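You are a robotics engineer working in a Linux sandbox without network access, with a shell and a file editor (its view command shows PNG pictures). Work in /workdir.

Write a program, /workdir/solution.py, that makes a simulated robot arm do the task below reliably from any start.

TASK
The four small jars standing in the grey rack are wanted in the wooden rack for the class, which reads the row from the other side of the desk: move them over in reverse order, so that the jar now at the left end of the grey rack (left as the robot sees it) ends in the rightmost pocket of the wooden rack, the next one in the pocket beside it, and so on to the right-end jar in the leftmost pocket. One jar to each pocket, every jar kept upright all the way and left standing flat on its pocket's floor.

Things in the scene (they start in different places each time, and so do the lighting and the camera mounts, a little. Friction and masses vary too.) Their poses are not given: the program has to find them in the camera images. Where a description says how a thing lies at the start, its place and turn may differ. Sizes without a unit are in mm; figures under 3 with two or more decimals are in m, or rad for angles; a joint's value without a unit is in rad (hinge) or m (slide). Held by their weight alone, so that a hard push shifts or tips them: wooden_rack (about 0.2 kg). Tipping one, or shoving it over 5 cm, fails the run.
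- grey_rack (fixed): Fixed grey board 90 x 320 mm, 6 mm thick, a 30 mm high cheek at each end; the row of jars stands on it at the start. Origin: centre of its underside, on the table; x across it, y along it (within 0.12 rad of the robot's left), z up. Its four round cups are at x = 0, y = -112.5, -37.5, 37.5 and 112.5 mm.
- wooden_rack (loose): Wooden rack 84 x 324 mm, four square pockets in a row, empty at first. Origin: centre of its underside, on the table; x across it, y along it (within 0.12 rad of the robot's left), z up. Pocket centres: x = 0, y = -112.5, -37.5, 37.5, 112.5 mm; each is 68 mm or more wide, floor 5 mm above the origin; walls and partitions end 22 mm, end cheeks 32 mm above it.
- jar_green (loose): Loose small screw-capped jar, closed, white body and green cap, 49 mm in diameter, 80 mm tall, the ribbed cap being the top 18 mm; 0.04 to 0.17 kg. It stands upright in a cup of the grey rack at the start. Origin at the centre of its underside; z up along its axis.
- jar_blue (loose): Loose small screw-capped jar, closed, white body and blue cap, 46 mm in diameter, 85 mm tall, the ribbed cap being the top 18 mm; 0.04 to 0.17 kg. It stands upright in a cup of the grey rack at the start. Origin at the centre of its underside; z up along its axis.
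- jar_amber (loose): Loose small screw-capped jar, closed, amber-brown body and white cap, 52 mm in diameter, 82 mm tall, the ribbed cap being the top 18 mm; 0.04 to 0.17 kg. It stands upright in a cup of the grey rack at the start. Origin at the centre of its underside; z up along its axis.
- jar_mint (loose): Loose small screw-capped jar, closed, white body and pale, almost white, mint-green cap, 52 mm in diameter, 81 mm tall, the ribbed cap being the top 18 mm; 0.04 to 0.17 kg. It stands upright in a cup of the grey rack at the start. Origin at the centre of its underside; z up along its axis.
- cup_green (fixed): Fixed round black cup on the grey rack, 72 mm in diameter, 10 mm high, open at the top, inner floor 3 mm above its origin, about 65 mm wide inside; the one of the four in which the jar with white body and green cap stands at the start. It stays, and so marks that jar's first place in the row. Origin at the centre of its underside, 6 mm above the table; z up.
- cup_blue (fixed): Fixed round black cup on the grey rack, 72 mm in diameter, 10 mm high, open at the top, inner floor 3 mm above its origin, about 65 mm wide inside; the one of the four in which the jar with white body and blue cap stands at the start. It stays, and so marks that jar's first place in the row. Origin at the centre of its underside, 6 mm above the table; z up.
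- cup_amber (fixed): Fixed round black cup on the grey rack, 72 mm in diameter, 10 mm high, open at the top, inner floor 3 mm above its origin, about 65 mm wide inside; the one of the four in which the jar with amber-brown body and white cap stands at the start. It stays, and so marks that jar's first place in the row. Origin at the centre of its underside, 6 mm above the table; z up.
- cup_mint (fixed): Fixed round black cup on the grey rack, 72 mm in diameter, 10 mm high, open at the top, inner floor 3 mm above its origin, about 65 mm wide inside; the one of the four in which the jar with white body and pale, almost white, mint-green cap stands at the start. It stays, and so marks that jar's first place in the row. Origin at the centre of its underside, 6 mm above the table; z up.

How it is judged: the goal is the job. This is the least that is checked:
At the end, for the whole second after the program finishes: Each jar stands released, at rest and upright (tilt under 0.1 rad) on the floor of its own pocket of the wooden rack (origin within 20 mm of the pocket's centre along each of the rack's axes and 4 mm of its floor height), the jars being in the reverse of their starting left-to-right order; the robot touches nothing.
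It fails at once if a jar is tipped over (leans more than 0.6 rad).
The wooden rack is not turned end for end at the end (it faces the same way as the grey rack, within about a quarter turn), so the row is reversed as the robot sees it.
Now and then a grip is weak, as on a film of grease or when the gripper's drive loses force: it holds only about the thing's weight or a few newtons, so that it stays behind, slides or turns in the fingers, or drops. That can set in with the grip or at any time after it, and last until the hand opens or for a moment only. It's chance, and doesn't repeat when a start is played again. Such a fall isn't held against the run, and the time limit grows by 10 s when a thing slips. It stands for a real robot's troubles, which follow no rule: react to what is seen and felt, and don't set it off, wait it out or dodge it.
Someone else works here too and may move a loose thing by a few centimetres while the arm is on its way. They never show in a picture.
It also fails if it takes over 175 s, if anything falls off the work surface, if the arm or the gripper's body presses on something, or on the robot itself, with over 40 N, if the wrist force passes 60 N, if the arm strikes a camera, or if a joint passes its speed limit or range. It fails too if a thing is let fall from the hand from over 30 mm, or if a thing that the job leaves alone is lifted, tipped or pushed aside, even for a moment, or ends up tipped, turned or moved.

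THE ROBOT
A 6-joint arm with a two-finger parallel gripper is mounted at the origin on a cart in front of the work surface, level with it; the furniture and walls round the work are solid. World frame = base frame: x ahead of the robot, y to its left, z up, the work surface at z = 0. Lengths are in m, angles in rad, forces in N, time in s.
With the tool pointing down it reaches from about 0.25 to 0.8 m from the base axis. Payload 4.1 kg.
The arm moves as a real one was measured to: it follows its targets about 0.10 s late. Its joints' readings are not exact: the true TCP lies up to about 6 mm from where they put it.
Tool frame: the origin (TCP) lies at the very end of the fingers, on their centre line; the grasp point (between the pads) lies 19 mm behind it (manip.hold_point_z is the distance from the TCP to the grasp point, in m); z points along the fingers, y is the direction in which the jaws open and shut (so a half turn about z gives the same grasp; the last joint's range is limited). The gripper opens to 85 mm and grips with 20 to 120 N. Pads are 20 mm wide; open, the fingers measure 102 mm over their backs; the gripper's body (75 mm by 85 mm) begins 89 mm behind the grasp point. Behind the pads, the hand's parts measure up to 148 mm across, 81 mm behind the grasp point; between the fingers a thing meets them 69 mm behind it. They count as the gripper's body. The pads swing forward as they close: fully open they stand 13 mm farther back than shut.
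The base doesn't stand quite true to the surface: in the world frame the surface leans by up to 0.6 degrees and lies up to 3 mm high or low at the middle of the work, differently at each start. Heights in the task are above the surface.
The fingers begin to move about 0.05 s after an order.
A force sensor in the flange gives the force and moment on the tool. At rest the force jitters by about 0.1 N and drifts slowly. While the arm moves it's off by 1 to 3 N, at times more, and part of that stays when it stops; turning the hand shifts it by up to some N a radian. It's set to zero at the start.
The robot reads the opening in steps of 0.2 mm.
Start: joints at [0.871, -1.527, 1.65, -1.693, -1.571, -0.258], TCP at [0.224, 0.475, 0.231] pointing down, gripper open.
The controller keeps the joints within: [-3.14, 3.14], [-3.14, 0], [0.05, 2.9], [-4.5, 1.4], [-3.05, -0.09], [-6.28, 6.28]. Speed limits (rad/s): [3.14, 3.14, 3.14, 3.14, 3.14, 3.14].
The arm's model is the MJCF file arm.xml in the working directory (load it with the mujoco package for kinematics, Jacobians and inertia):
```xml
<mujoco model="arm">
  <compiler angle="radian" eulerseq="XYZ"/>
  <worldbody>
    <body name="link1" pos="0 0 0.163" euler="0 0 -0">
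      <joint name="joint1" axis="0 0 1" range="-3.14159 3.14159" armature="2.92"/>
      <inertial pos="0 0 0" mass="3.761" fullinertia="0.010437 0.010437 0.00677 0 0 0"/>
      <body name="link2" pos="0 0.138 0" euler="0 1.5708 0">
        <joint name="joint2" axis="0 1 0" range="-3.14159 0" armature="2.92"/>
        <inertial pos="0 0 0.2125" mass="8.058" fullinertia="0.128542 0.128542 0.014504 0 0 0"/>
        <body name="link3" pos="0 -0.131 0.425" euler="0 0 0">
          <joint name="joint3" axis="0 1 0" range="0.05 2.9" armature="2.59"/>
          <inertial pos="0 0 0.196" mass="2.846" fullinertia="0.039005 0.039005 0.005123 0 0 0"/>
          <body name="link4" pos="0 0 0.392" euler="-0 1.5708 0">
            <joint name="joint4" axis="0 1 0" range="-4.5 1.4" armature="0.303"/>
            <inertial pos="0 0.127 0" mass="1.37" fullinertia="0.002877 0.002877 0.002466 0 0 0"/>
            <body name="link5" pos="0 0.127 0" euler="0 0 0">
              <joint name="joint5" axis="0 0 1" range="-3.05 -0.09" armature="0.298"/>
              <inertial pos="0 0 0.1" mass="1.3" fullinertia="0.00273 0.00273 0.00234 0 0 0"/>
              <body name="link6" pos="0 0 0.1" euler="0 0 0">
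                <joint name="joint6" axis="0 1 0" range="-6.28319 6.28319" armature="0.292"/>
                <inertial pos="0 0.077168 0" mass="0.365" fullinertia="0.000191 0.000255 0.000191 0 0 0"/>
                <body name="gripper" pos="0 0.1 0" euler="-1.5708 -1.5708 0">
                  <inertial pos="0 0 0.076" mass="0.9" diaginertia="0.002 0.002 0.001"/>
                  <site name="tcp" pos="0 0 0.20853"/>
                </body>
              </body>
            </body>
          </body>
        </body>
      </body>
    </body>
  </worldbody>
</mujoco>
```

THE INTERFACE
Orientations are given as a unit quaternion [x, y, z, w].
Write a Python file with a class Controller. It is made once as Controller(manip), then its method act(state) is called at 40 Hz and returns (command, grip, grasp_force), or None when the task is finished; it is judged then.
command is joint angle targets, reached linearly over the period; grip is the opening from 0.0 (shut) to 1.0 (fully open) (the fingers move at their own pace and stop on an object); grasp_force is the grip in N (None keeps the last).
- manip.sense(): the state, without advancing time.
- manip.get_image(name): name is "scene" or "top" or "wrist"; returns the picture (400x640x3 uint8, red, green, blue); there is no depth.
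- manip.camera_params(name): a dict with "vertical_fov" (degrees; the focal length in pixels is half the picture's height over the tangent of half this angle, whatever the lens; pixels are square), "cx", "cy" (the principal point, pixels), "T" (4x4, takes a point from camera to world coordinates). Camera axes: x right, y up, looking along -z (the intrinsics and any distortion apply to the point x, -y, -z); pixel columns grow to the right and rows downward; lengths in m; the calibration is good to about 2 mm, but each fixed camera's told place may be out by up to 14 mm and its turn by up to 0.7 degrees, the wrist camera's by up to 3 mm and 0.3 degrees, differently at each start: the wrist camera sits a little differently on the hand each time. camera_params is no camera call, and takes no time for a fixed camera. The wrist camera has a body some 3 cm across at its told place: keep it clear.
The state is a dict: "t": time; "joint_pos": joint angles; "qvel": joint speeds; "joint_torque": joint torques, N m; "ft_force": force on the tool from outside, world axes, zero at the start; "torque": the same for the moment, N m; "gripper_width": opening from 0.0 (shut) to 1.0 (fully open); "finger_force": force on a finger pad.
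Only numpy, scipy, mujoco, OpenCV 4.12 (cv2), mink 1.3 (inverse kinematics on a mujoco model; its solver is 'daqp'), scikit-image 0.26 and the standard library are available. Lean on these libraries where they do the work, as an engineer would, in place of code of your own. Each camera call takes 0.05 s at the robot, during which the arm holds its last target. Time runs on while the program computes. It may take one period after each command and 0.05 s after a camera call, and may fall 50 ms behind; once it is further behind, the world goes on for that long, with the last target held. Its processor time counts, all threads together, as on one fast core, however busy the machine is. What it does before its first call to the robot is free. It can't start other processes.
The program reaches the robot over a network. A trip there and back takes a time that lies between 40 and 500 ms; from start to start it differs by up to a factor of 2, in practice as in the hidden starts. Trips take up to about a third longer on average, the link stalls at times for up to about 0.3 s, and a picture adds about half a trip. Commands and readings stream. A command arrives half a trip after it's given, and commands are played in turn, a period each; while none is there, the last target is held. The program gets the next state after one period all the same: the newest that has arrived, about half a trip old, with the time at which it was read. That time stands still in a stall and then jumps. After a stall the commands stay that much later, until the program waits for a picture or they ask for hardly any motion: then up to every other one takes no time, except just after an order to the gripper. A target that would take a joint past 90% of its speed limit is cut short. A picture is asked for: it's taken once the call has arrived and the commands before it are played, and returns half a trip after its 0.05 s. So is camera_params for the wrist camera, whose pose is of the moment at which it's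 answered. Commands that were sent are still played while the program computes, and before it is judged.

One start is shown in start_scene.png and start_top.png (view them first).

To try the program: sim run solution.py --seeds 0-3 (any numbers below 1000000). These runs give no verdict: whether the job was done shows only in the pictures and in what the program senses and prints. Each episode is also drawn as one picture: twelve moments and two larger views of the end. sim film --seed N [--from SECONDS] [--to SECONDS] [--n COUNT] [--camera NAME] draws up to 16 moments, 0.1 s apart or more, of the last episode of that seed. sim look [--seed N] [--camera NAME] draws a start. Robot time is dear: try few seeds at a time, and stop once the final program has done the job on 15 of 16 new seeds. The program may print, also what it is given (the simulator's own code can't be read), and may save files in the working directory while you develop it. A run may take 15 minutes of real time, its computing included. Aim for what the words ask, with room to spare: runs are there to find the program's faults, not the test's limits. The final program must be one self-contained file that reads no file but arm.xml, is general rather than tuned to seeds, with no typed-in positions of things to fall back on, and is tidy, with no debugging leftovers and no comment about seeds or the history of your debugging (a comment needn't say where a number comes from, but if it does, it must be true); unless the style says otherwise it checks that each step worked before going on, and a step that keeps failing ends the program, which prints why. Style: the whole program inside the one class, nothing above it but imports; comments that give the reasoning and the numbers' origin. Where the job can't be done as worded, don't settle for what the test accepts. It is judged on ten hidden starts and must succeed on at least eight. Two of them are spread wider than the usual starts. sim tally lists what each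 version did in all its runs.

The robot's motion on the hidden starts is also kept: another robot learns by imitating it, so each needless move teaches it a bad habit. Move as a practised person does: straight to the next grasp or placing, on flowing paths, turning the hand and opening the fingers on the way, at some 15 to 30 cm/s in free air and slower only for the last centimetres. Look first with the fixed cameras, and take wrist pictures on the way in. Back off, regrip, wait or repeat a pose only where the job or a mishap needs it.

```bash
cd /workdir; ls -la; cat arm.xml | head -5; sim --help; nproc
```

View /workdir/start_scene.png

View /workdir/start_top.png

```text
total 652
drwxr-xr-x  3 agent agent   4096 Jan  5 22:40 .
drwxr-xr-x 23 root  root    4096 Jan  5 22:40 ..
-rw-r--r--  1 agent agent   1909 Jan  1  1970 arm.xml
drwxr-xr-x  2 agent agent   4096 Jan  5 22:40 pics
-rw-r--r--  1 agent agent 284918 Jan  1  1970 start_scene.png
-rw-r--r--  1 agent agent 363433 Jan  1  1970 start_top.png
<mujoco model="arm">
  <compiler angle="radian" eulerseq="XYZ"/>
  <worldbody>
    <body name="link1" pos="0 0 0.163" euler="0 0 -0">
      <joint name="joint1" axis="0 0 1" range="-3.14159 3.14159" armature="2.92"/>
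usage: sim [-h] {run,look,film,tally} ...

positional arguments:
  {run,look,film,tally}

options:
  -h, --help            show this help message and exit
4
```

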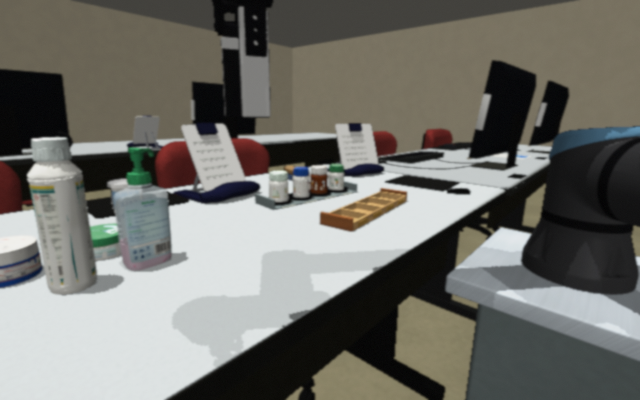

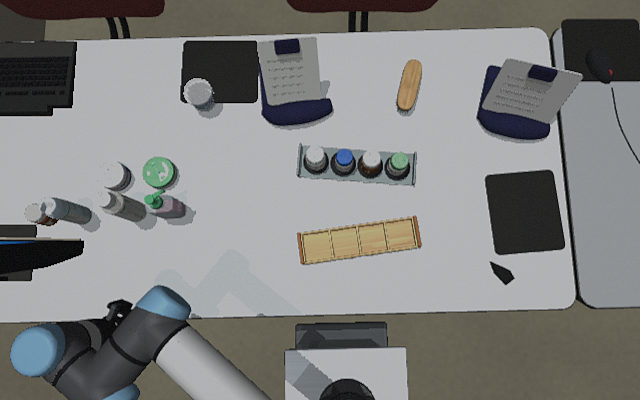

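```bash
cd /workdir; ls -la . pics; for c in run look film tally; do sim $c --help; done; sim tally; python -c "import sys;print(sys.version)"
```

```bash
cd /workdir; for s in 1 2 3; do sim look --seed $s --camera top; done; sim look --seed 1 --camera wrist; ls pics
```

```text
.:
total 652
drwxr-xr-x  3 agent agent   4096 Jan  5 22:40 .
drwxr-xr-x 23 root  root    4096 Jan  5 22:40 ..
-rw-r--r--  1 agent agent   1909 Jan  1  1970 arm.xml
drwxr-xr-x  2 agent agent   4096 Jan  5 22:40 pics
-rw-r--r--  1 agent agent 284918 Jan  1  1970 start_scene.png
-rw-r--r--  1 agent agent 363433 Jan  1  1970 start_top.png

pics:
total 8
drwxr-xr-x 2 agent agent 4096 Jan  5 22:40 .
drwxr-xr-x 3 agent agent 4096 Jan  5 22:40 ..
usage: sim run [-h] [--seeds SEEDS] [--film] program

positional arguments:
  program

options:
  -h, --help     show this help message and exit
  --seeds SEEDS
  --film
usage: sim look [-h] [--seed SEED] [--camera CAMERA]

options:
  -h, --help       show this help message and exit
  --seed SEED
  --camera CAMERA
usage: sim film [-h] [--seed SEED] [--from START] [--to STOP] [--n N]
                [--camera CAMERA]

options:
  -h, --help       show this help message and exit
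  --seed SEED
  --from START
  --to STOP
  --n N
  --camera CAMERA
usage: sim tally [-h] [program]

positional arguments:
  program

options:
  -h, --help  show this help message and exit
no runs yet
3.13.15 (main, Aug  5 2026, 12:25:43) [GCC 15.3.0]
```

```text
picture: /workdir/pics/look_1.png
picture: /workdir/pics/look_2.png
picture: /workdir/pics/look_3.png
picture: /workdir/pics/look_4.png
look_1.png
look_2.png
look_3.png
look_4.png
```

View /workdir/pics/look_1.png

View /workdir/pics/look_2.png

View /workdir/pics/look_3.png

View /workdir/pics/look_4.png

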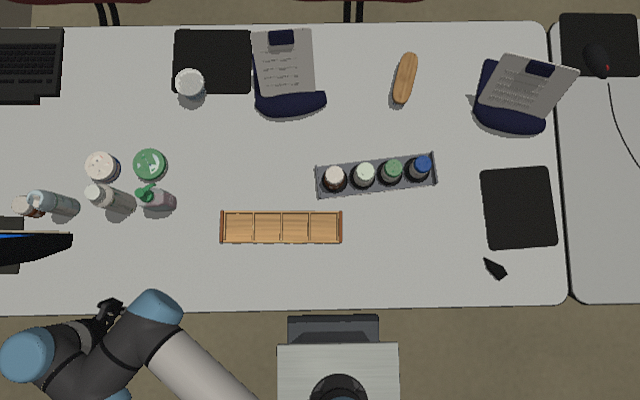

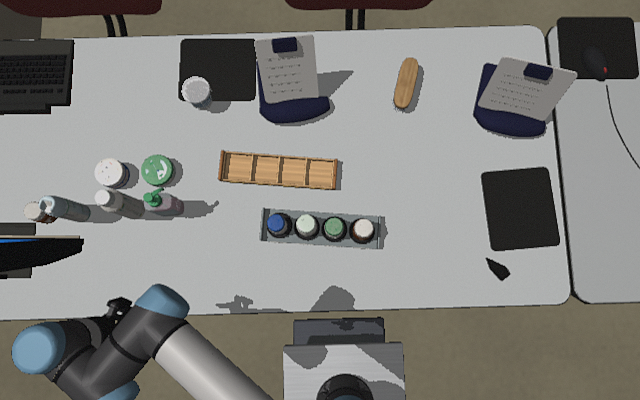

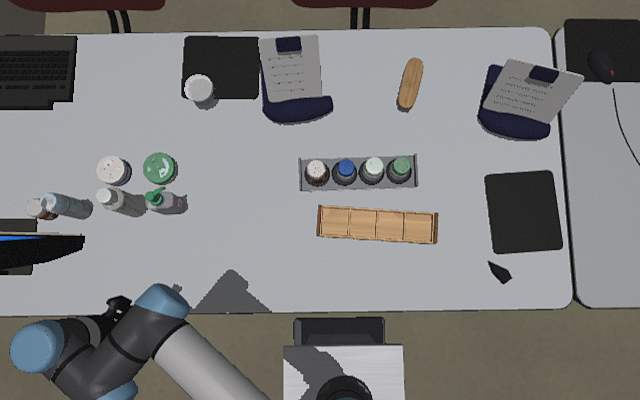

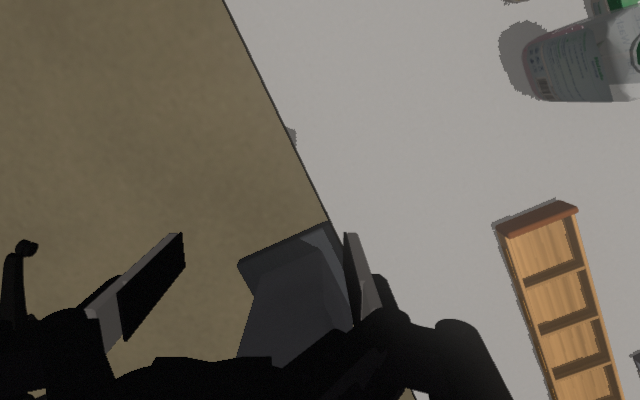

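```bash
cd /workdir; mkdir -p dev; cat > dev/probe0.py <<'E'
import numpy as np, mujoco, cv2, pickle
class Controller:
    def __init__(s, manip):
        s.m=manip; np.set_printoptions(precision=4,suppress=True)
        print([a for a in dir(manip) if not a.startswith('_')], manip.hold_point_z)
        st=manip.sense(); print(st)
        M=mujoco.MjModel.from_xml_path('arm.xml'); D=mujoco.MjData(M); D.qpos[:]=st['joint_pos']; mujoco.mj_forward(M,D)
        T=np.eye(4); T[:3,:3]=D.site_xmat[0].reshape(3,3); T[:3,3]=D.site_xpos[0]; print(T)
        for c in ['top','scene','wrist']:
            p=manip.camera_params(c); print(c,p, manip.sense()['t'])
            im=manip.get_image(c); print(manip.sense()['t'])
        print(np.linalg.inv(T)@p['T'])
        s.n=0
    def act(s,st):
        s.n+=1; print(st['t'],end=' ')
        if s.n>10: return None
        return st['joint_pos'],1.0,None
E
sim run dev/probe0.py --seeds 1; for s in 4 5 6 7 8 9 10 11 12 13 14 15; do sim look --seed $s --camera top >/dev/null; done; ls pics
python -c "
import cv2,numpy as np
ims=[cv2.imread(f'pics/look_{i}.png')[60:330,100:540] for i in range(5,17)]
cv2.imwrite('dev/m.png',np.vstack([np.hstack(ims[i:i+3]) for i in range(0,12,3)]))"
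```

View /workdir/dev/m.png

```text
seed 1: ran (2.81 s)
  peaks (forces smoothed over 0.04 s; joint_speed as a share of its limit): {'wrist_N': 0.03, 'joint_speed': 0.0}
  printed:
    ['IKError', 'camera_params', 'get_image', 'hold_point_z', 'sense'] 0.0188
    {'t': 0.0, 'joint_pos': array([ 0.8709, -1.5271,  1.6496, -1.6932, -1.5708, -0.2581]), 'qvel': array([-0.0004,  0.0004, -0.0013, -0.0004,  0.0029,  0.0013]), 'joint_torque': array([ -0.2461, -25.0364, -22.963 ,  -2.5225,   0.003 ,   0.0043]), 'ft_force': array([0., 0., 0.]), 'torque': array([0.0091, 0.0061, 0.0034]), 'finger_force': 0.0, 'gripper_width': 1.0008196721311475}
    [[ 0.4276  0.904  -0.0001  0.2245]
     [ 0.904  -0.4276 -0.0001  0.4746]
     [-0.0001 -0.     -1.      0.2311]
     [ 0.      0.      0.      1.    ]]
    top {'vertical_fov': 43.956232563344315, 'cx': 326.69222367061013, 'cy': 201.9378307270868, 'T': array([[-0.0189,  0.9914, -0.1293,  0.3399],
           [-0.9998, -0.0188,  0.0019,  0.0405],
           [-0.0005,  0.1293,  0.9916,  1.3317],
           [ 0.    ,  0.    ,  0.    ,  1.    ]])} 0.0
    0.225
    scene {'vertical_fov': 62.10522255664733, 'cx': 322.0401285882412, 'cy': 191.41392520963853, 'T': array([[-0.7402,  0.1642, -0.652 ,  0.011 ],
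           [-0.6724, -0.1829,  0.7172,  0.6489],
           [-0.0015,  0.9693,  0.2458,  0.2329],
           [ 0.    ,  0.    ,  0.    ,  1.    ]])} 0.225
    0.5667
    wrist {'vertical_fov': 59.41799700508067, 'cx': 313.31564178099984, 'cy': 193.29797911505938, 'T': array([[ 0.9038,  0.4146,  0.1062,  0.28  ],
           [-0.428 ,  0.8755,  0.2243,  0.5321],
           [ 0.    , -0.2482,  0.9687,  0.4203],
           [ 0.    ,  0.    ,  0.    ,  1.    ]])} 0.7417
    1.05
    [[-0.0004  0.9687  0.2481  0.0757]
     [ 1.      0.0004  0.      0.0256]
     [-0.0001  0.2481 -0.9687 -0.1891]
     [ 0.      0.      0.      1.    ]]
    1.05 1.075 1.0917 1.1417 1.1667 1.2 1.2167 1.2417 1.2667 1.2917 1.3167 
seed 1 drawn, picture: /workdir/pics/film_1_1.png
1 run
film_1_1.png
look_1.png
look_10.png
look_11.png
look_12.png
look_13.png
look_14.png
look_15.png
look_16.png
look_2.png
look_3.png
look_4.png
look_5.png
look_6.png
look_7.png
look_8.png
look_9.png
```

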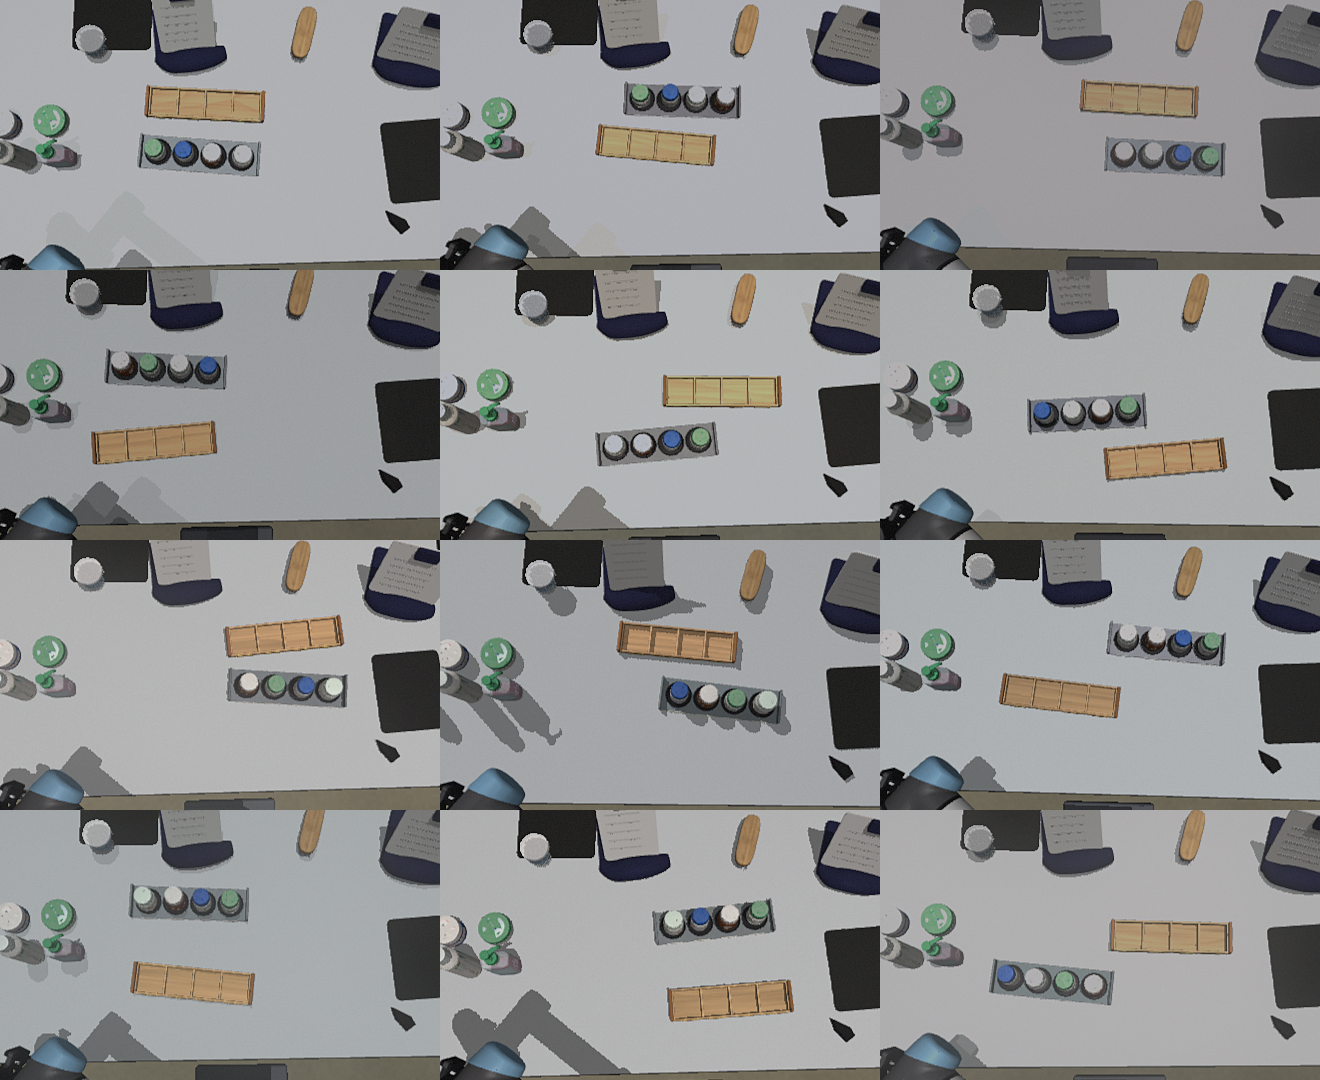

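```bash
cd /workdir; cat > dev/top.py <<'E'
import numpy as np, cv2
def project(cam,P):
    p=(np.asarray(P,float)-cam['T'][:3,3])@cam['T'][:3,:3]; f=200/np.tan(np.radians(cam['vertical_fov'])/2)
    return np.stack([cam['cx']+f*p[...,0]/-p[...,2],cam['cy']-f*p[...,1]/-p[...,2]],-1)
def plan(im,cam,z,res=0.003):
    X,Y=np.meshgrid(np.arange(.22,.85,res),np.arange(-.55,.55,res),indexing='ij')
    uv=project(cam,np.stack([X,Y,X*0+z],-1)).astype(np.float32)
    return cv2.remap(im,uv[...,0],uv[...,1],cv2.INTER_LINEAR),X,Y
def match(feat,X,Y,pattern,res=0.003):
    a,b=np.meshgrid(np.arange(-26,27)*res,np.arange(-62,63)*res,indexing='ij'); best=(-1,)
    for yaw in np.arange(-.24,.241,.03):
        c,s=np.cos(yaw),np.sin(yaw)
        t=pattern(c*a+s*b,-s*a+c*b).astype(np.float32)
        r=cv2.matchTemplate(feat.astype(np.float32),t,cv2.TM_CCOEFF_NORMED)
        _,m,_,(j,i)=cv2.minMaxLoc(r)
        if m>best[0]: best=(m,np.array([X[i+26,j+62],Y[i+26,j+62],yaw]))
    return best
S=np.array([.1125,.0375,-.0375,-.1125])
def grey(x,y):
    r=np.hypot(x[...,None],y[...,None]-S).min(-1)
    return np.where(r<.022,.75,np.where(r<.036,.15,np.where((abs(x)<.045)&(abs(y)<.16),.7,1)))
def find(im,cam):
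    p,X,Y=plan(im,cam,.02); p=p.astype(np.float32)
    wood=np.clip(((p[...,0]-p[...,2])/(p[...,0]+p[...,2]+10)-.08)/.1,0,1)
    return match(p.max(-1),X,Y,grey),match(wood+1e-3*np.random.rand(*wood.shape),X,Y,lambda x,y:(abs(x)<.042)&(abs(y)<.162))
if __name__=='__main__':
    import time
    cam={'vertical_fov': 43.956232563344315, 'cx': 326.69222367061013, 'cy': 201.9378307270868, 'T': np.array([[-0.0189,  0.9914, -0.1293,  0.3399],[-0.9998, -0.0188,  0.0019,  0.0405],[-0.0005,  0.1293,  0.9916,  1.3317],[0,0,0,1]])}
    np.set_printoptions(precision=3,suppress=True)
    for i in [1,2,3]+list(range(5,17)):
        t=time.process_time(); print(i,find(cv2.imread(f'pics/look_{i}.png')[...,::-1].copy(),cam),time.process_time()-t)
E
python dev/top.py
```

```text
1 ((0.6709609627723694, array([ 0.58 , -0.094,  0.12 ])), (0.9781695008277893, array([ 0.448,  0.161, -0.03 ]))) 0.061747339999999984
2 ((0.7220520377159119, array([ 0.442,  0.056, -0.09 ])), (0.9646049737930298, array([ 0.601,  0.17 , -0.09 ]))) 0.04680795999999998
3 ((0.68840092420578, array([ 0.589, -0.046,  0.   ])), (0.9729975461959839, array([ 0.448, -0.097, -0.09 ]))) 0.046945469999999934
5 ((0.7668161392211914, array([ 0.481,  0.113, -0.09 ])), (0.9716809391975403, array([ 0.616,  0.095, -0.06 ]))) 0.04693117000000002
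6 ((0.7124330401420593, array([ 0.625, -0.007, -0.06 ])), (0.9487181901931763, array([ 0.502,  0.065, -0.12 ]))) 0.04544782999999997
7 ((0.7489065527915955, array([ 0.472, -0.115, -0.09 ])), (0.9511778354644775, array([ 0.628, -0.052, -0.09 ]))) 0.04600777
8 ((0.7183632254600525, array([ 0.631,  0.2  , -0.06 ])), (0.9685631990432739, array([0.433, 0.233, 0.06 ]))) 0.04562712000000002
9 ((0.789376437664032, array([0.43 , 0.065, 0.06 ])), (0.961523175239563, array([ 0.565, -0.109, -0.03 ]))) 0.04618650000000002
10 ((0.7382120490074158, array([0.511, 0.092, 0.03 ])), (0.9664498567581177, array([ 0.385, -0.112,  0.06 ]))) 0.04640714000000001
11 ((0.688648521900177, array([ 0.493, -0.124, -0.09 ])), (0.9582406282424927, array([ 0.634, -0.124,  0.09 ]))) 0.045701289000000034
12 ((0.6092397570610046, array([ 0.46 , -0.103, -0.15 ])), (0.9823002815246582, array([ 0.619,  0.008, -0.12 ]))) 0.04584339999999998
13 ((0.6855095028877258, array([ 0.613, -0.124, -0.12 ])), (0.9500212073326111, array([ 0.478,  0.167, -0.15 ]))) 0.046985420000000055
14 ((0.687415599822998, array([ 0.646,  0.137, -0.06 ])), (0.987133264541626, array([ 0.43 ,  0.131, -0.12 ]))) 0.04610544999999999
15 ((0.6826642751693726, array([ 0.592, -0.088,  0.09 ])), (0.9839779734611511, array([ 0.379, -0.127,  0.06 ]))) 0.04596519999999993
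16 ((0.7691907286643982, array([ 0.436,  0.185, -0.12 ])), (0.9543699622154236, array([ 0.55 , -0.136, -0.06 ]))) 0.04638266000000013
```

```bash
cd /workdir; (sed '/^if __name__/,$d' dev/top.py; cat <<'E'
import mujoco, mink, pickle
from scipy.spatial.transform import Rotation as Rot
class Controller:
    def __init__(s, manip):
        s.m=manip; np.set_printoptions(precision=4,suppress=True)
        s.M=mujoco.MjModel.from_xml_path('arm.xml'); s.c=mink.Configuration(s.M); s.task=mink.FrameTask('tcp','site',1,1)
        s.g=s.run(); s.log=[]
    def act(s,st):
        s.st=st; return next(s.g,None)
    def go(s,p,R,T):
        A=s.c.get_transform_frame_to_world('tcp','site').as_matrix(); n=int(T*40)
        w=Rot.from_matrix(R@A[:3,:3].T).as_rotvec()
        for i in range(1,n+12):
            u=min(i/n,1); u=u*u*(3-2*u); B=np.eye(4); B[:3,3]=A[:3,3]*(1-u)+u*np.array(p); B[:3,:3]=Rot.from_rotvec(w*u).as_matrix()@A[:3,:3]
            s.task.set_target(mink.SE3.from_matrix(B))
            for k in range(2): s.c.integrate_inplace(mink.solve_ik(s.c,[s.task],1,'daqp',1e-8),1)
            yield s.c.q,1.0,None
    def snap(s,name):
        im=s.m.get_image(name); st=s.m.sense(); cam=s.m.camera_params(name); s.log.append((name,im,cam,st,s.m.sense(),s.c.q)); return im,cam
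    def run(s):
        s.c.update(s.st['joint_pos'])
        (_,g),(_,w)=find(*s.snap('top')); s.snap('scene'); s.snap('wrist')
        def at(r,x,y,z): c,n=np.cos(r[2]),np.sin(r[2]); return [r[0]+c*x-n*y,r[1]+n*x+c*y,z], np.array([[-n,c,0],[c,n,0],[0,0,-1.]])
        yield from s.go([.33,.25,.23],at(g,0,0,0)[1],1.3)
        for a in [(g,0,.1125,.2),(g,0,.1125,.13),(g,0,-.0375,.13),(g,0,-.1125,.13),(w,0,-.1125,.13),(w,0,-.0375,.10),(w,0,.1125,.10)]:
            yield from s.go(*at(*a),1.4); s.snap('wrist'); s.snap('top')
        pickle.dump(s.log,open('dev/p1_%d.pkl'%(g[0]*1000),'wb')); print(g,w)
E
) > dev/probe1.py; sim run dev/probe1.py --seeds 1-2; ls dev
cat > dev/v.py <<'E'
import pickle,glob,cv2,numpy as np,mujoco
np.set_printoptions(precision=4,suppress=True,linewidth=150)
M=mujoco.MjModel.from_xml_path('arm.xml'); D=mujoco.MjData(M)
def fk(q):
    D.qpos[:]=q; mujoco.mj_forward(M,D);T=np.eye(4); T[:3,:3]=D.site_xmat[0].reshape(3,3); T[:3,3]=D.site_xpos[0]; return T
for k,f in enumerate(sorted(glob.glob('dev/p1_*.pkl'))):
    L=pickle.load(open(f,'rb')); W=[l for l in L if l[0]=='wrist']
    for l in W: print((np.linalg.inv(fk(l[4]['joint_pos']))@l[2]['T'])[:3].ravel(), fk(l[3]['joint_pos'])[:3,3]-fk(l[5])[:3,3],l[3]['t'],l[4]['t'],l[4]['ft_force'])
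    ims=[l[1] for l in W[1:]]+[L[-1][1]]
    cv2.imwrite(f'dev/m{k}.png',np.vstack([np.hstack(ims[i:i+2]) for i in range(0,8,2)])[...,::-1])
E
python dev/v.py
```

View /workdir/dev/m0.png

```text
seed 1: ran (21.88 s, 0.05 s of it while the program computed)
  peaks (forces smoothed over 0.04 s; joint_speed as a share of its limit): {'wrist_N': 1.13, 'joint_speed': 0.4}
  printed:
    [ 0.583 -0.094  0.09 ] [ 0.448  0.161 -0.03 ]
seed 2: ran (23.89 s, 0.05 s of it while the program computed)
  peaks (forces smoothed over 0.04 s; joint_speed as a share of its limit): {'wrist_N': 1.43, 'joint_speed': 0.33}; upsets: ['wooden_rack was moved 19 mm at 7.2 s']
  printed:
    [ 0.472  0.056 -0.09 ] [ 0.637  0.17  -0.12 ]
seed 1 drawn, picture: /workdir/pics/film_3_1.png
seed 2 drawn, picture: /workdir/pics/film_3_2.png
2 run
m.png
p1_472.pkl
p1_583.pkl
probe0.py
probe1.py
top.py
[-0.0004  0.9687  0.2482  0.0757  1.      0.0004  0.0001  0.0256 -0.      0.2482 -0.9687 -0.1891] [0. 0. 0.] 1.2 1.45 [-0.1575 -0.0797  0.205 ]
[-0.0004  0.9687  0.2481  0.0757  1.      0.0005  0.      0.0256 -0.0001  0.2481 -0.9687 -0.1891] [-0.  0. -0.] 5.1333 5.3917 [ 0.1804  0.3069 -0.0707]
[-0.0005  0.9687  0.2481  0.0757  1.      0.0005  0.0001  0.0256 -0.      0.2481 -0.9687 -0.1891] [-0.  0. -0.] 7.9 8.1667 [0.0629 0.085  0.2425]
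[-0.0005  0.9687  0.2482  0.0757  1.      0.0005  0.      0.0256 -0.0001  0.2482 -0.9687 -0.1891] [-0. -0.  0.] 10.6667 10.9417 [ 0.0528  0.5231 -0.1227]
[-0.0005  0.9687  0.2482  0.0757  1.      0.0005  0.0001  0.0256 -0.0001  0.2482 -0.9687 -0.1891] [-0. -0. -0.] 13.4667 13.7167 [0.2657 0.3615 0.1633]
[-0.0004  0.9687  0.2481  0.0757  1.      0.0005  0.      0.0256 -0.0001  0.2481 -0.9687 -0.1891] [0. 0. 0.] 16.2167 16.4833 [-0.2856  0.3378  0.4997]
[-0.0004  0.9687  0.2481  0.0757  1.      0.0004  0.      0.0256 -0.0001  0.2481 -0.9687 -0.1891] [-0.  0.  0.] 18.9667 19.275 [ 0.0513 -0.308   0.0178]
[-0.0004  0.9687  0.2481  0.0757  1.      0.0004  0.0001  0.0255 -0.      0.2481 -0.9687 -0.1891] [ 0. -0. -0.] 21.7917 22.0333 [ 0.2226 -0.0836  0.0822]
[-0.0005  0.9687  0.2481  0.0757  1.      0.0005  0.0001  0.0256 -0.0001  0.2481 -0.9687 -0.1891] [-0.  0.  0.] 0.9583 1.1417 [-0.2076 -0.0717 -0.2095]
[-0.0004  0.9687  0.2481  0.0757  1.      0.0004  0.      0.0256 -0.0001  0.2481 -0.9687 -0.1891] [ 0.  0. -0.] 4.7417 4.9333 [ 0.8949  1.7501 -0.064 ]
[-0.0005  0.9687  0.2481  0.0757  1.      0.0005  0.0001  0.0256 -0.      0.2481 -0.9687 -0.1891] [ 0. -0.  0.] 7.2583 7.45 [1.7729 1.6391 0.3474]
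[-0.0005  0.9687  0.2481  0.0757  1.      0.0005  0.0001  0.0256 -0.0001  0.2481 -0.9687 -0.1891] [ 0. -0. -0.] 9.775 9.975 [1.4167 2.1409 0.0929]
[-0.0004  0.9687  0.2481  0.0757  1.      0.0004  0.      0.0256 -0.0001  0.2481 -0.9687 -0.1891] [0. 0. 0.] 12.3333 12.5083 [1.4191 1.804  0.1084]
[-0.0004  0.9687  0.2481  0.0757  1.      0.0004  0.      0.0256 -0.0001  0.2481 -0.9687 -0.1891] [ 0. -0.  0.] 14.8667 15.075 [1.5498 1.4332 0.0011]
[-0.0005  0.9687  0.2482  0.0757  1.      0.0005  0.0001  0.0256 -0.0001  0.2482 -0.9687 -0.1891] [0. 0. 0.] 17.4333 17.6167 [1.0076 1.3349 0.197 ]
[-0.0005  0.9687  0.2481  0.0757  1.      0.0004  0.0001  0.0256  0.      0.2481 -0.9687 -0.1891] [0. 0. 0.] 19.95 20.15 [ 0.6505  0.7002 -0.142 ]
```

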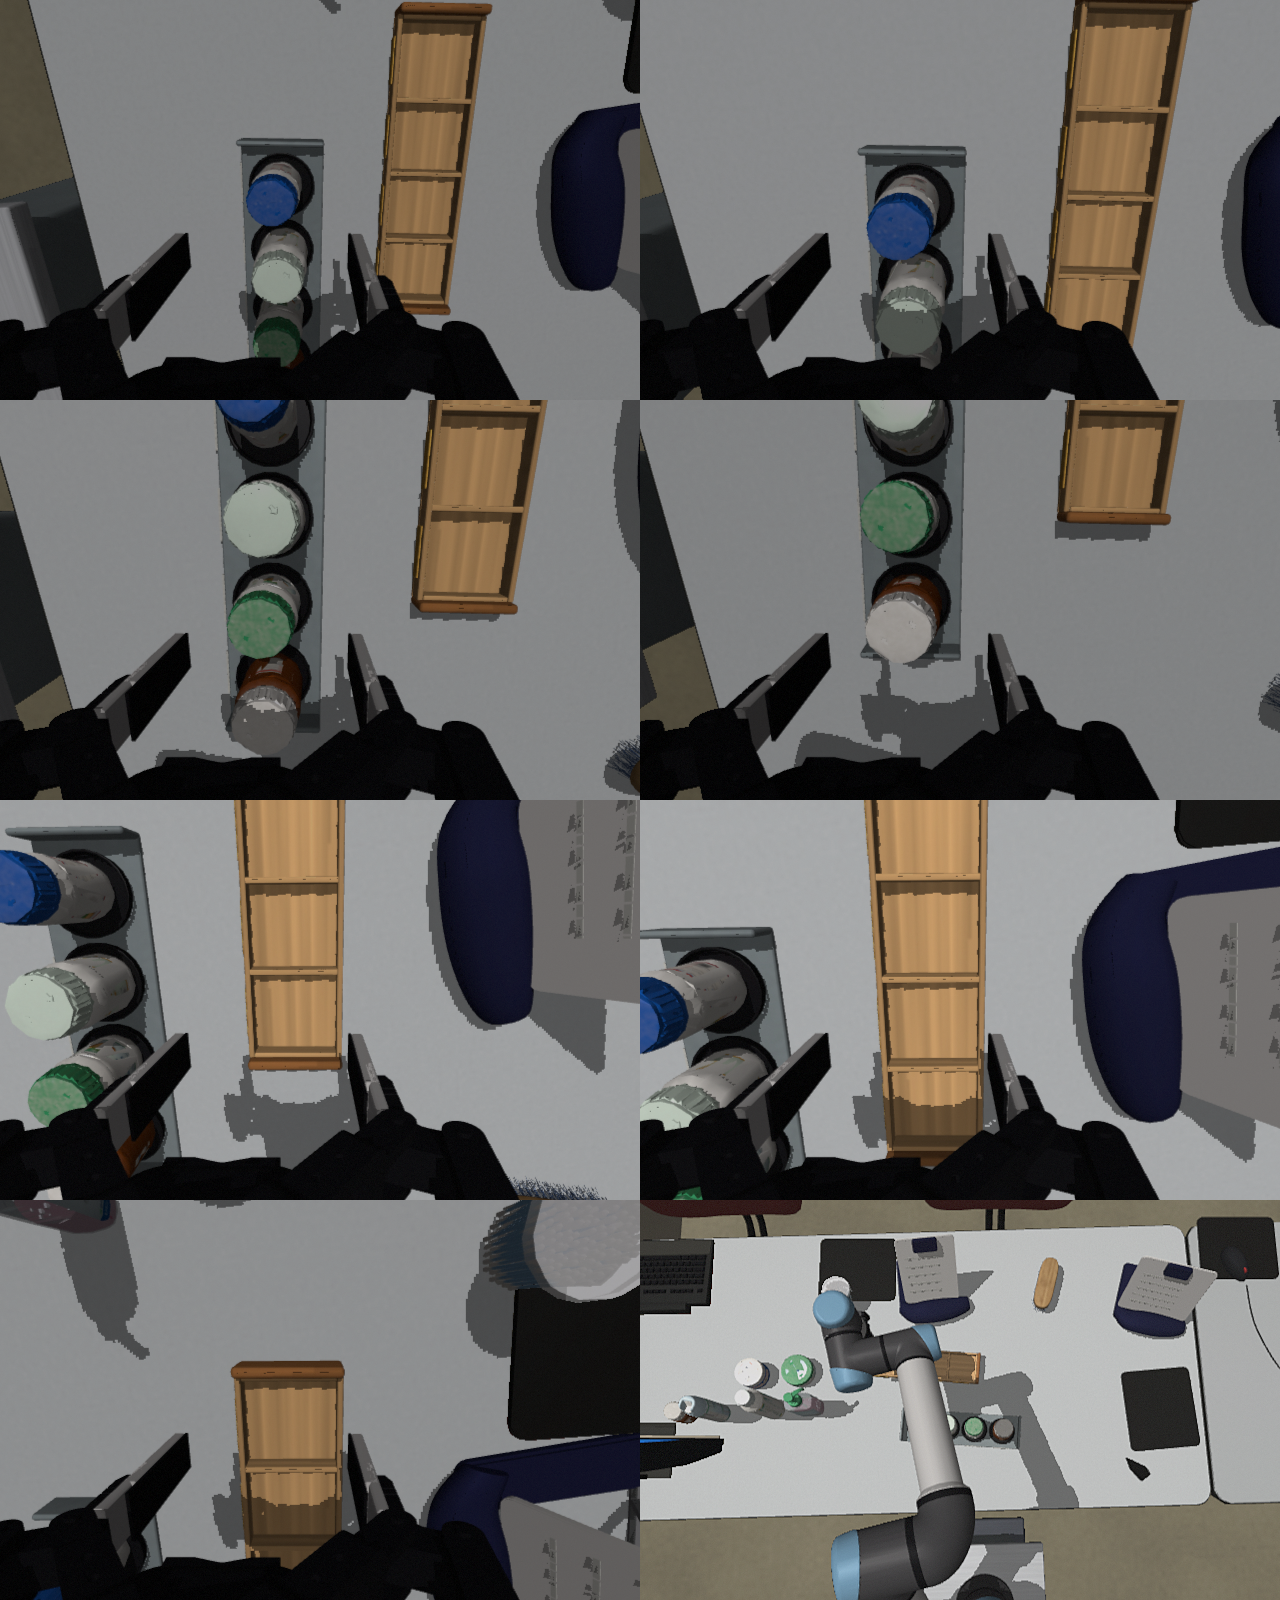

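```bash
cd /workdir; cat > dev/v2.py <<'E'
import pickle,cv2,numpy as np
A=[l[1] for l in pickle.load(open('dev/p1_472.pkl','rb')) if l[0]=='wrist']
c=[A[5][0:300,0:300],A[3][50:350,130:430],A[2][0:300,330:630],A[7][100:400,140:440]]
c=[cv2.resize(x,None,fx=2.5,fy=2.5,interpolation=cv2.INTER_CUBIC) for x in c]
cv2.imwrite('dev/m.png',np.vstack([np.hstack(c[:2]),np.hstack(c[2:])])[...,::-1])
E
python dev/v2.py
```

View /workdir/dev/m.png

View /workdir/dev/m1.png

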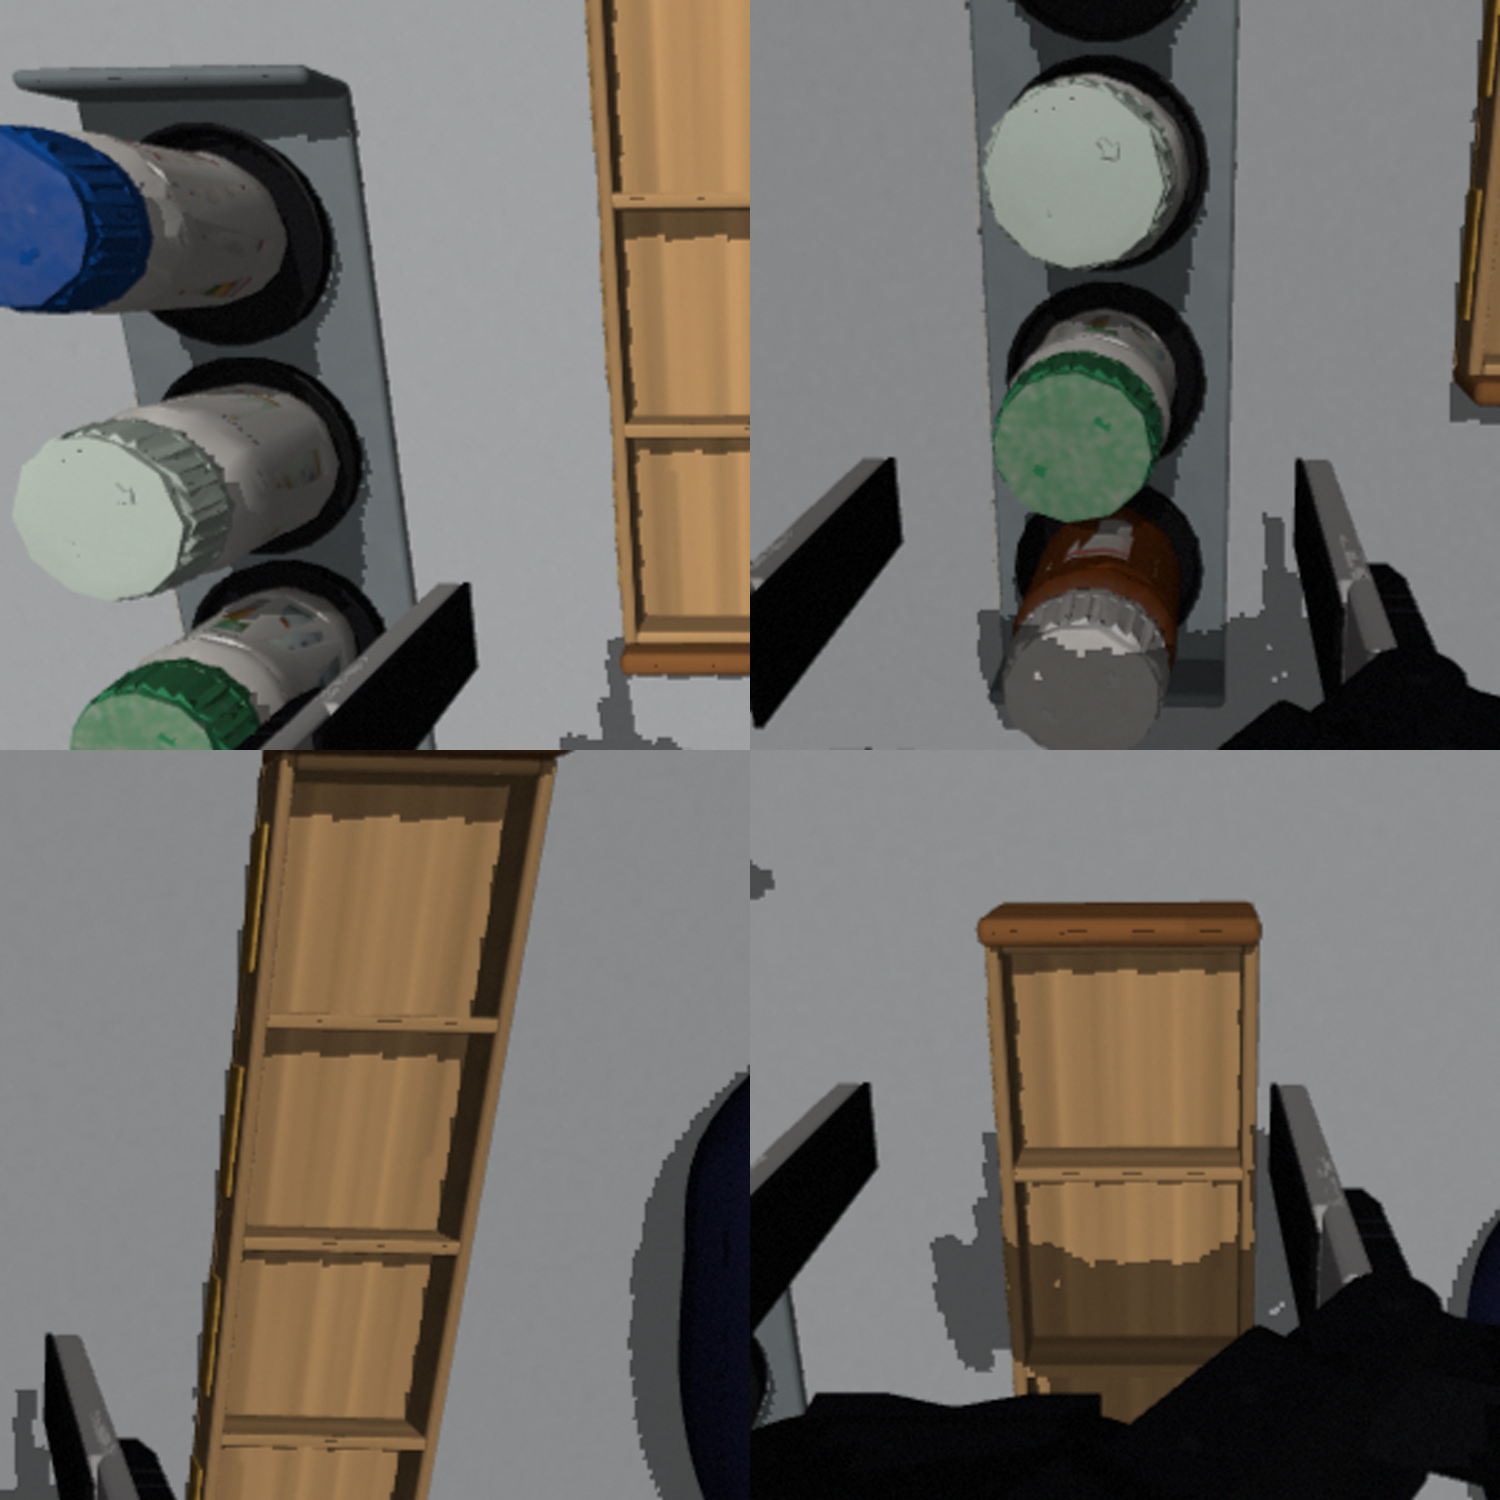

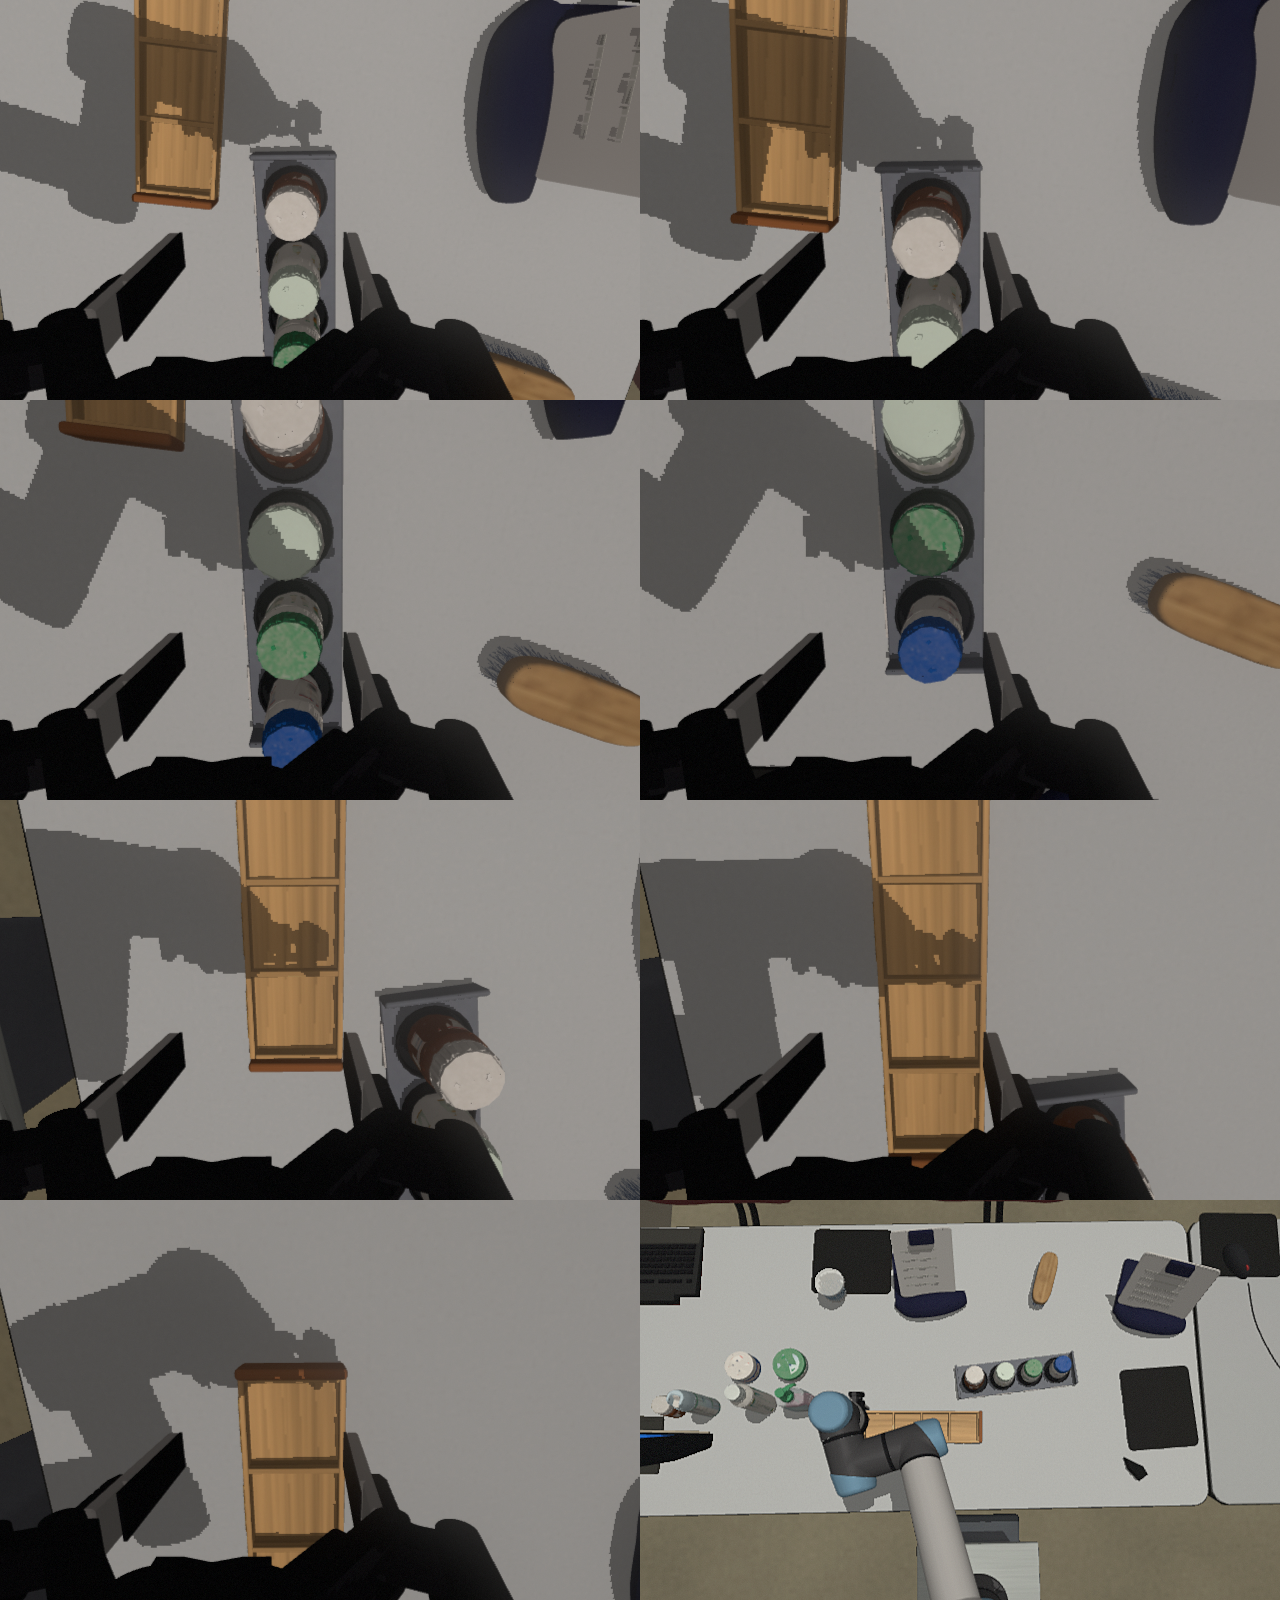

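```bash
cd /workdir; cat > dev/v3.py <<'E'
import pickle,cv2,numpy as np,sys
sys.path.insert(0,'dev'); from top import project
L=[l for l in pickle.load(open('dev/p1_472.pkl','rb')) if l[0]=='wrist']
out=[]
for k,z in [(1,.022),(5,.022),(6,.022),(7,.022),(7,.028)]:
    yaw=-.12; c,s=np.cos(yaw),np.sin(yaw)
    y,x=np.meshgrid(np.arange(.2,-.2,-1/3000),np.arange(-.035,.075,1/3000),indexing='ij')
    uv=project(L[k][2],np.stack([.637+c*x-s*y,.17+s*x+c*y,x*0+z],-1)).astype(np.float32)
    p=cv2.remap(L[k][1],uv[...,0],uv[...,1],cv2.INTER_LINEAR); out.append(p)
    f=p.astype(float); w=(f[...,0]-f[...,2])/(f[...,0]+f[...,2]+10)>.18
    print(k,[(r,round(w[r].sum()/3,1),round(np.flatnonzero(w[r]).mean()/3,1)) for r in range(100,1150,100) if w[r].any()], np.flatnonzero(w[:,160])[[0,-1]]/3)
cv2.imwrite('dev/m.png',np.hstack(out)[...,::-1])
E
python dev/v3.py | sed 's/np.float64//g'
```

View /workdir/dev/m.png

```text
1 [(200, (67.7), (33.7)), (300, (68.0), (33.8)), (400, (68.3), (34.0)), (500, (68.3), (34.0)), (600, (68.3), (34.0)), (700, (68.7), (34.2)), (800, (68.7), (34.2)), (900, (69.0), (34.3)), (1000, (69.3), (34.5)), (1100, (56.7), (40.8))] [ 47.33333333 381.        ]
5 [(500, (84.7), (42.2)), (600, (84.7), (42.2)), (700, (84.0), (42.8)), (800, (85.0), (42.7)), (900, (84.3), (43.3)), (1000, (84.7), (43.2)), (1100, (84.0), (43.8))] [159.33333333 385.33333333]
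6 [(300, (84.0), (41.8)), (400, (84.3), (42.0)), (500, (84.3), (42.0)), (600, (84.7), (42.2)), (700, (84.7), (42.5)), (800, (84.7), (42.5)), (900, (84.7), (43.2)), (1000, (84.7), (42.8)), (1100, (68.3), (35.7))] [ 92.33333333 382.66666667]
7 [(200, (83.3), (41.5)), (300, (83.7), (41.7)), (400, (84.0), (41.8)), (500, (84.7), (42.2)), (600, (84.3), (42.0)), (700, (22.7), (41.2))] [ 54.33333333 233.        ]
7 [(200, (83.0), (41.3)), (300, (83.3), (41.5)), (400, (83.0), (42.0)), (500, (83.7), (42.0)), (600, (82.7), (42.5)), (700, (17.0), (39.0))] [ 53.66666667 228.        ]
```

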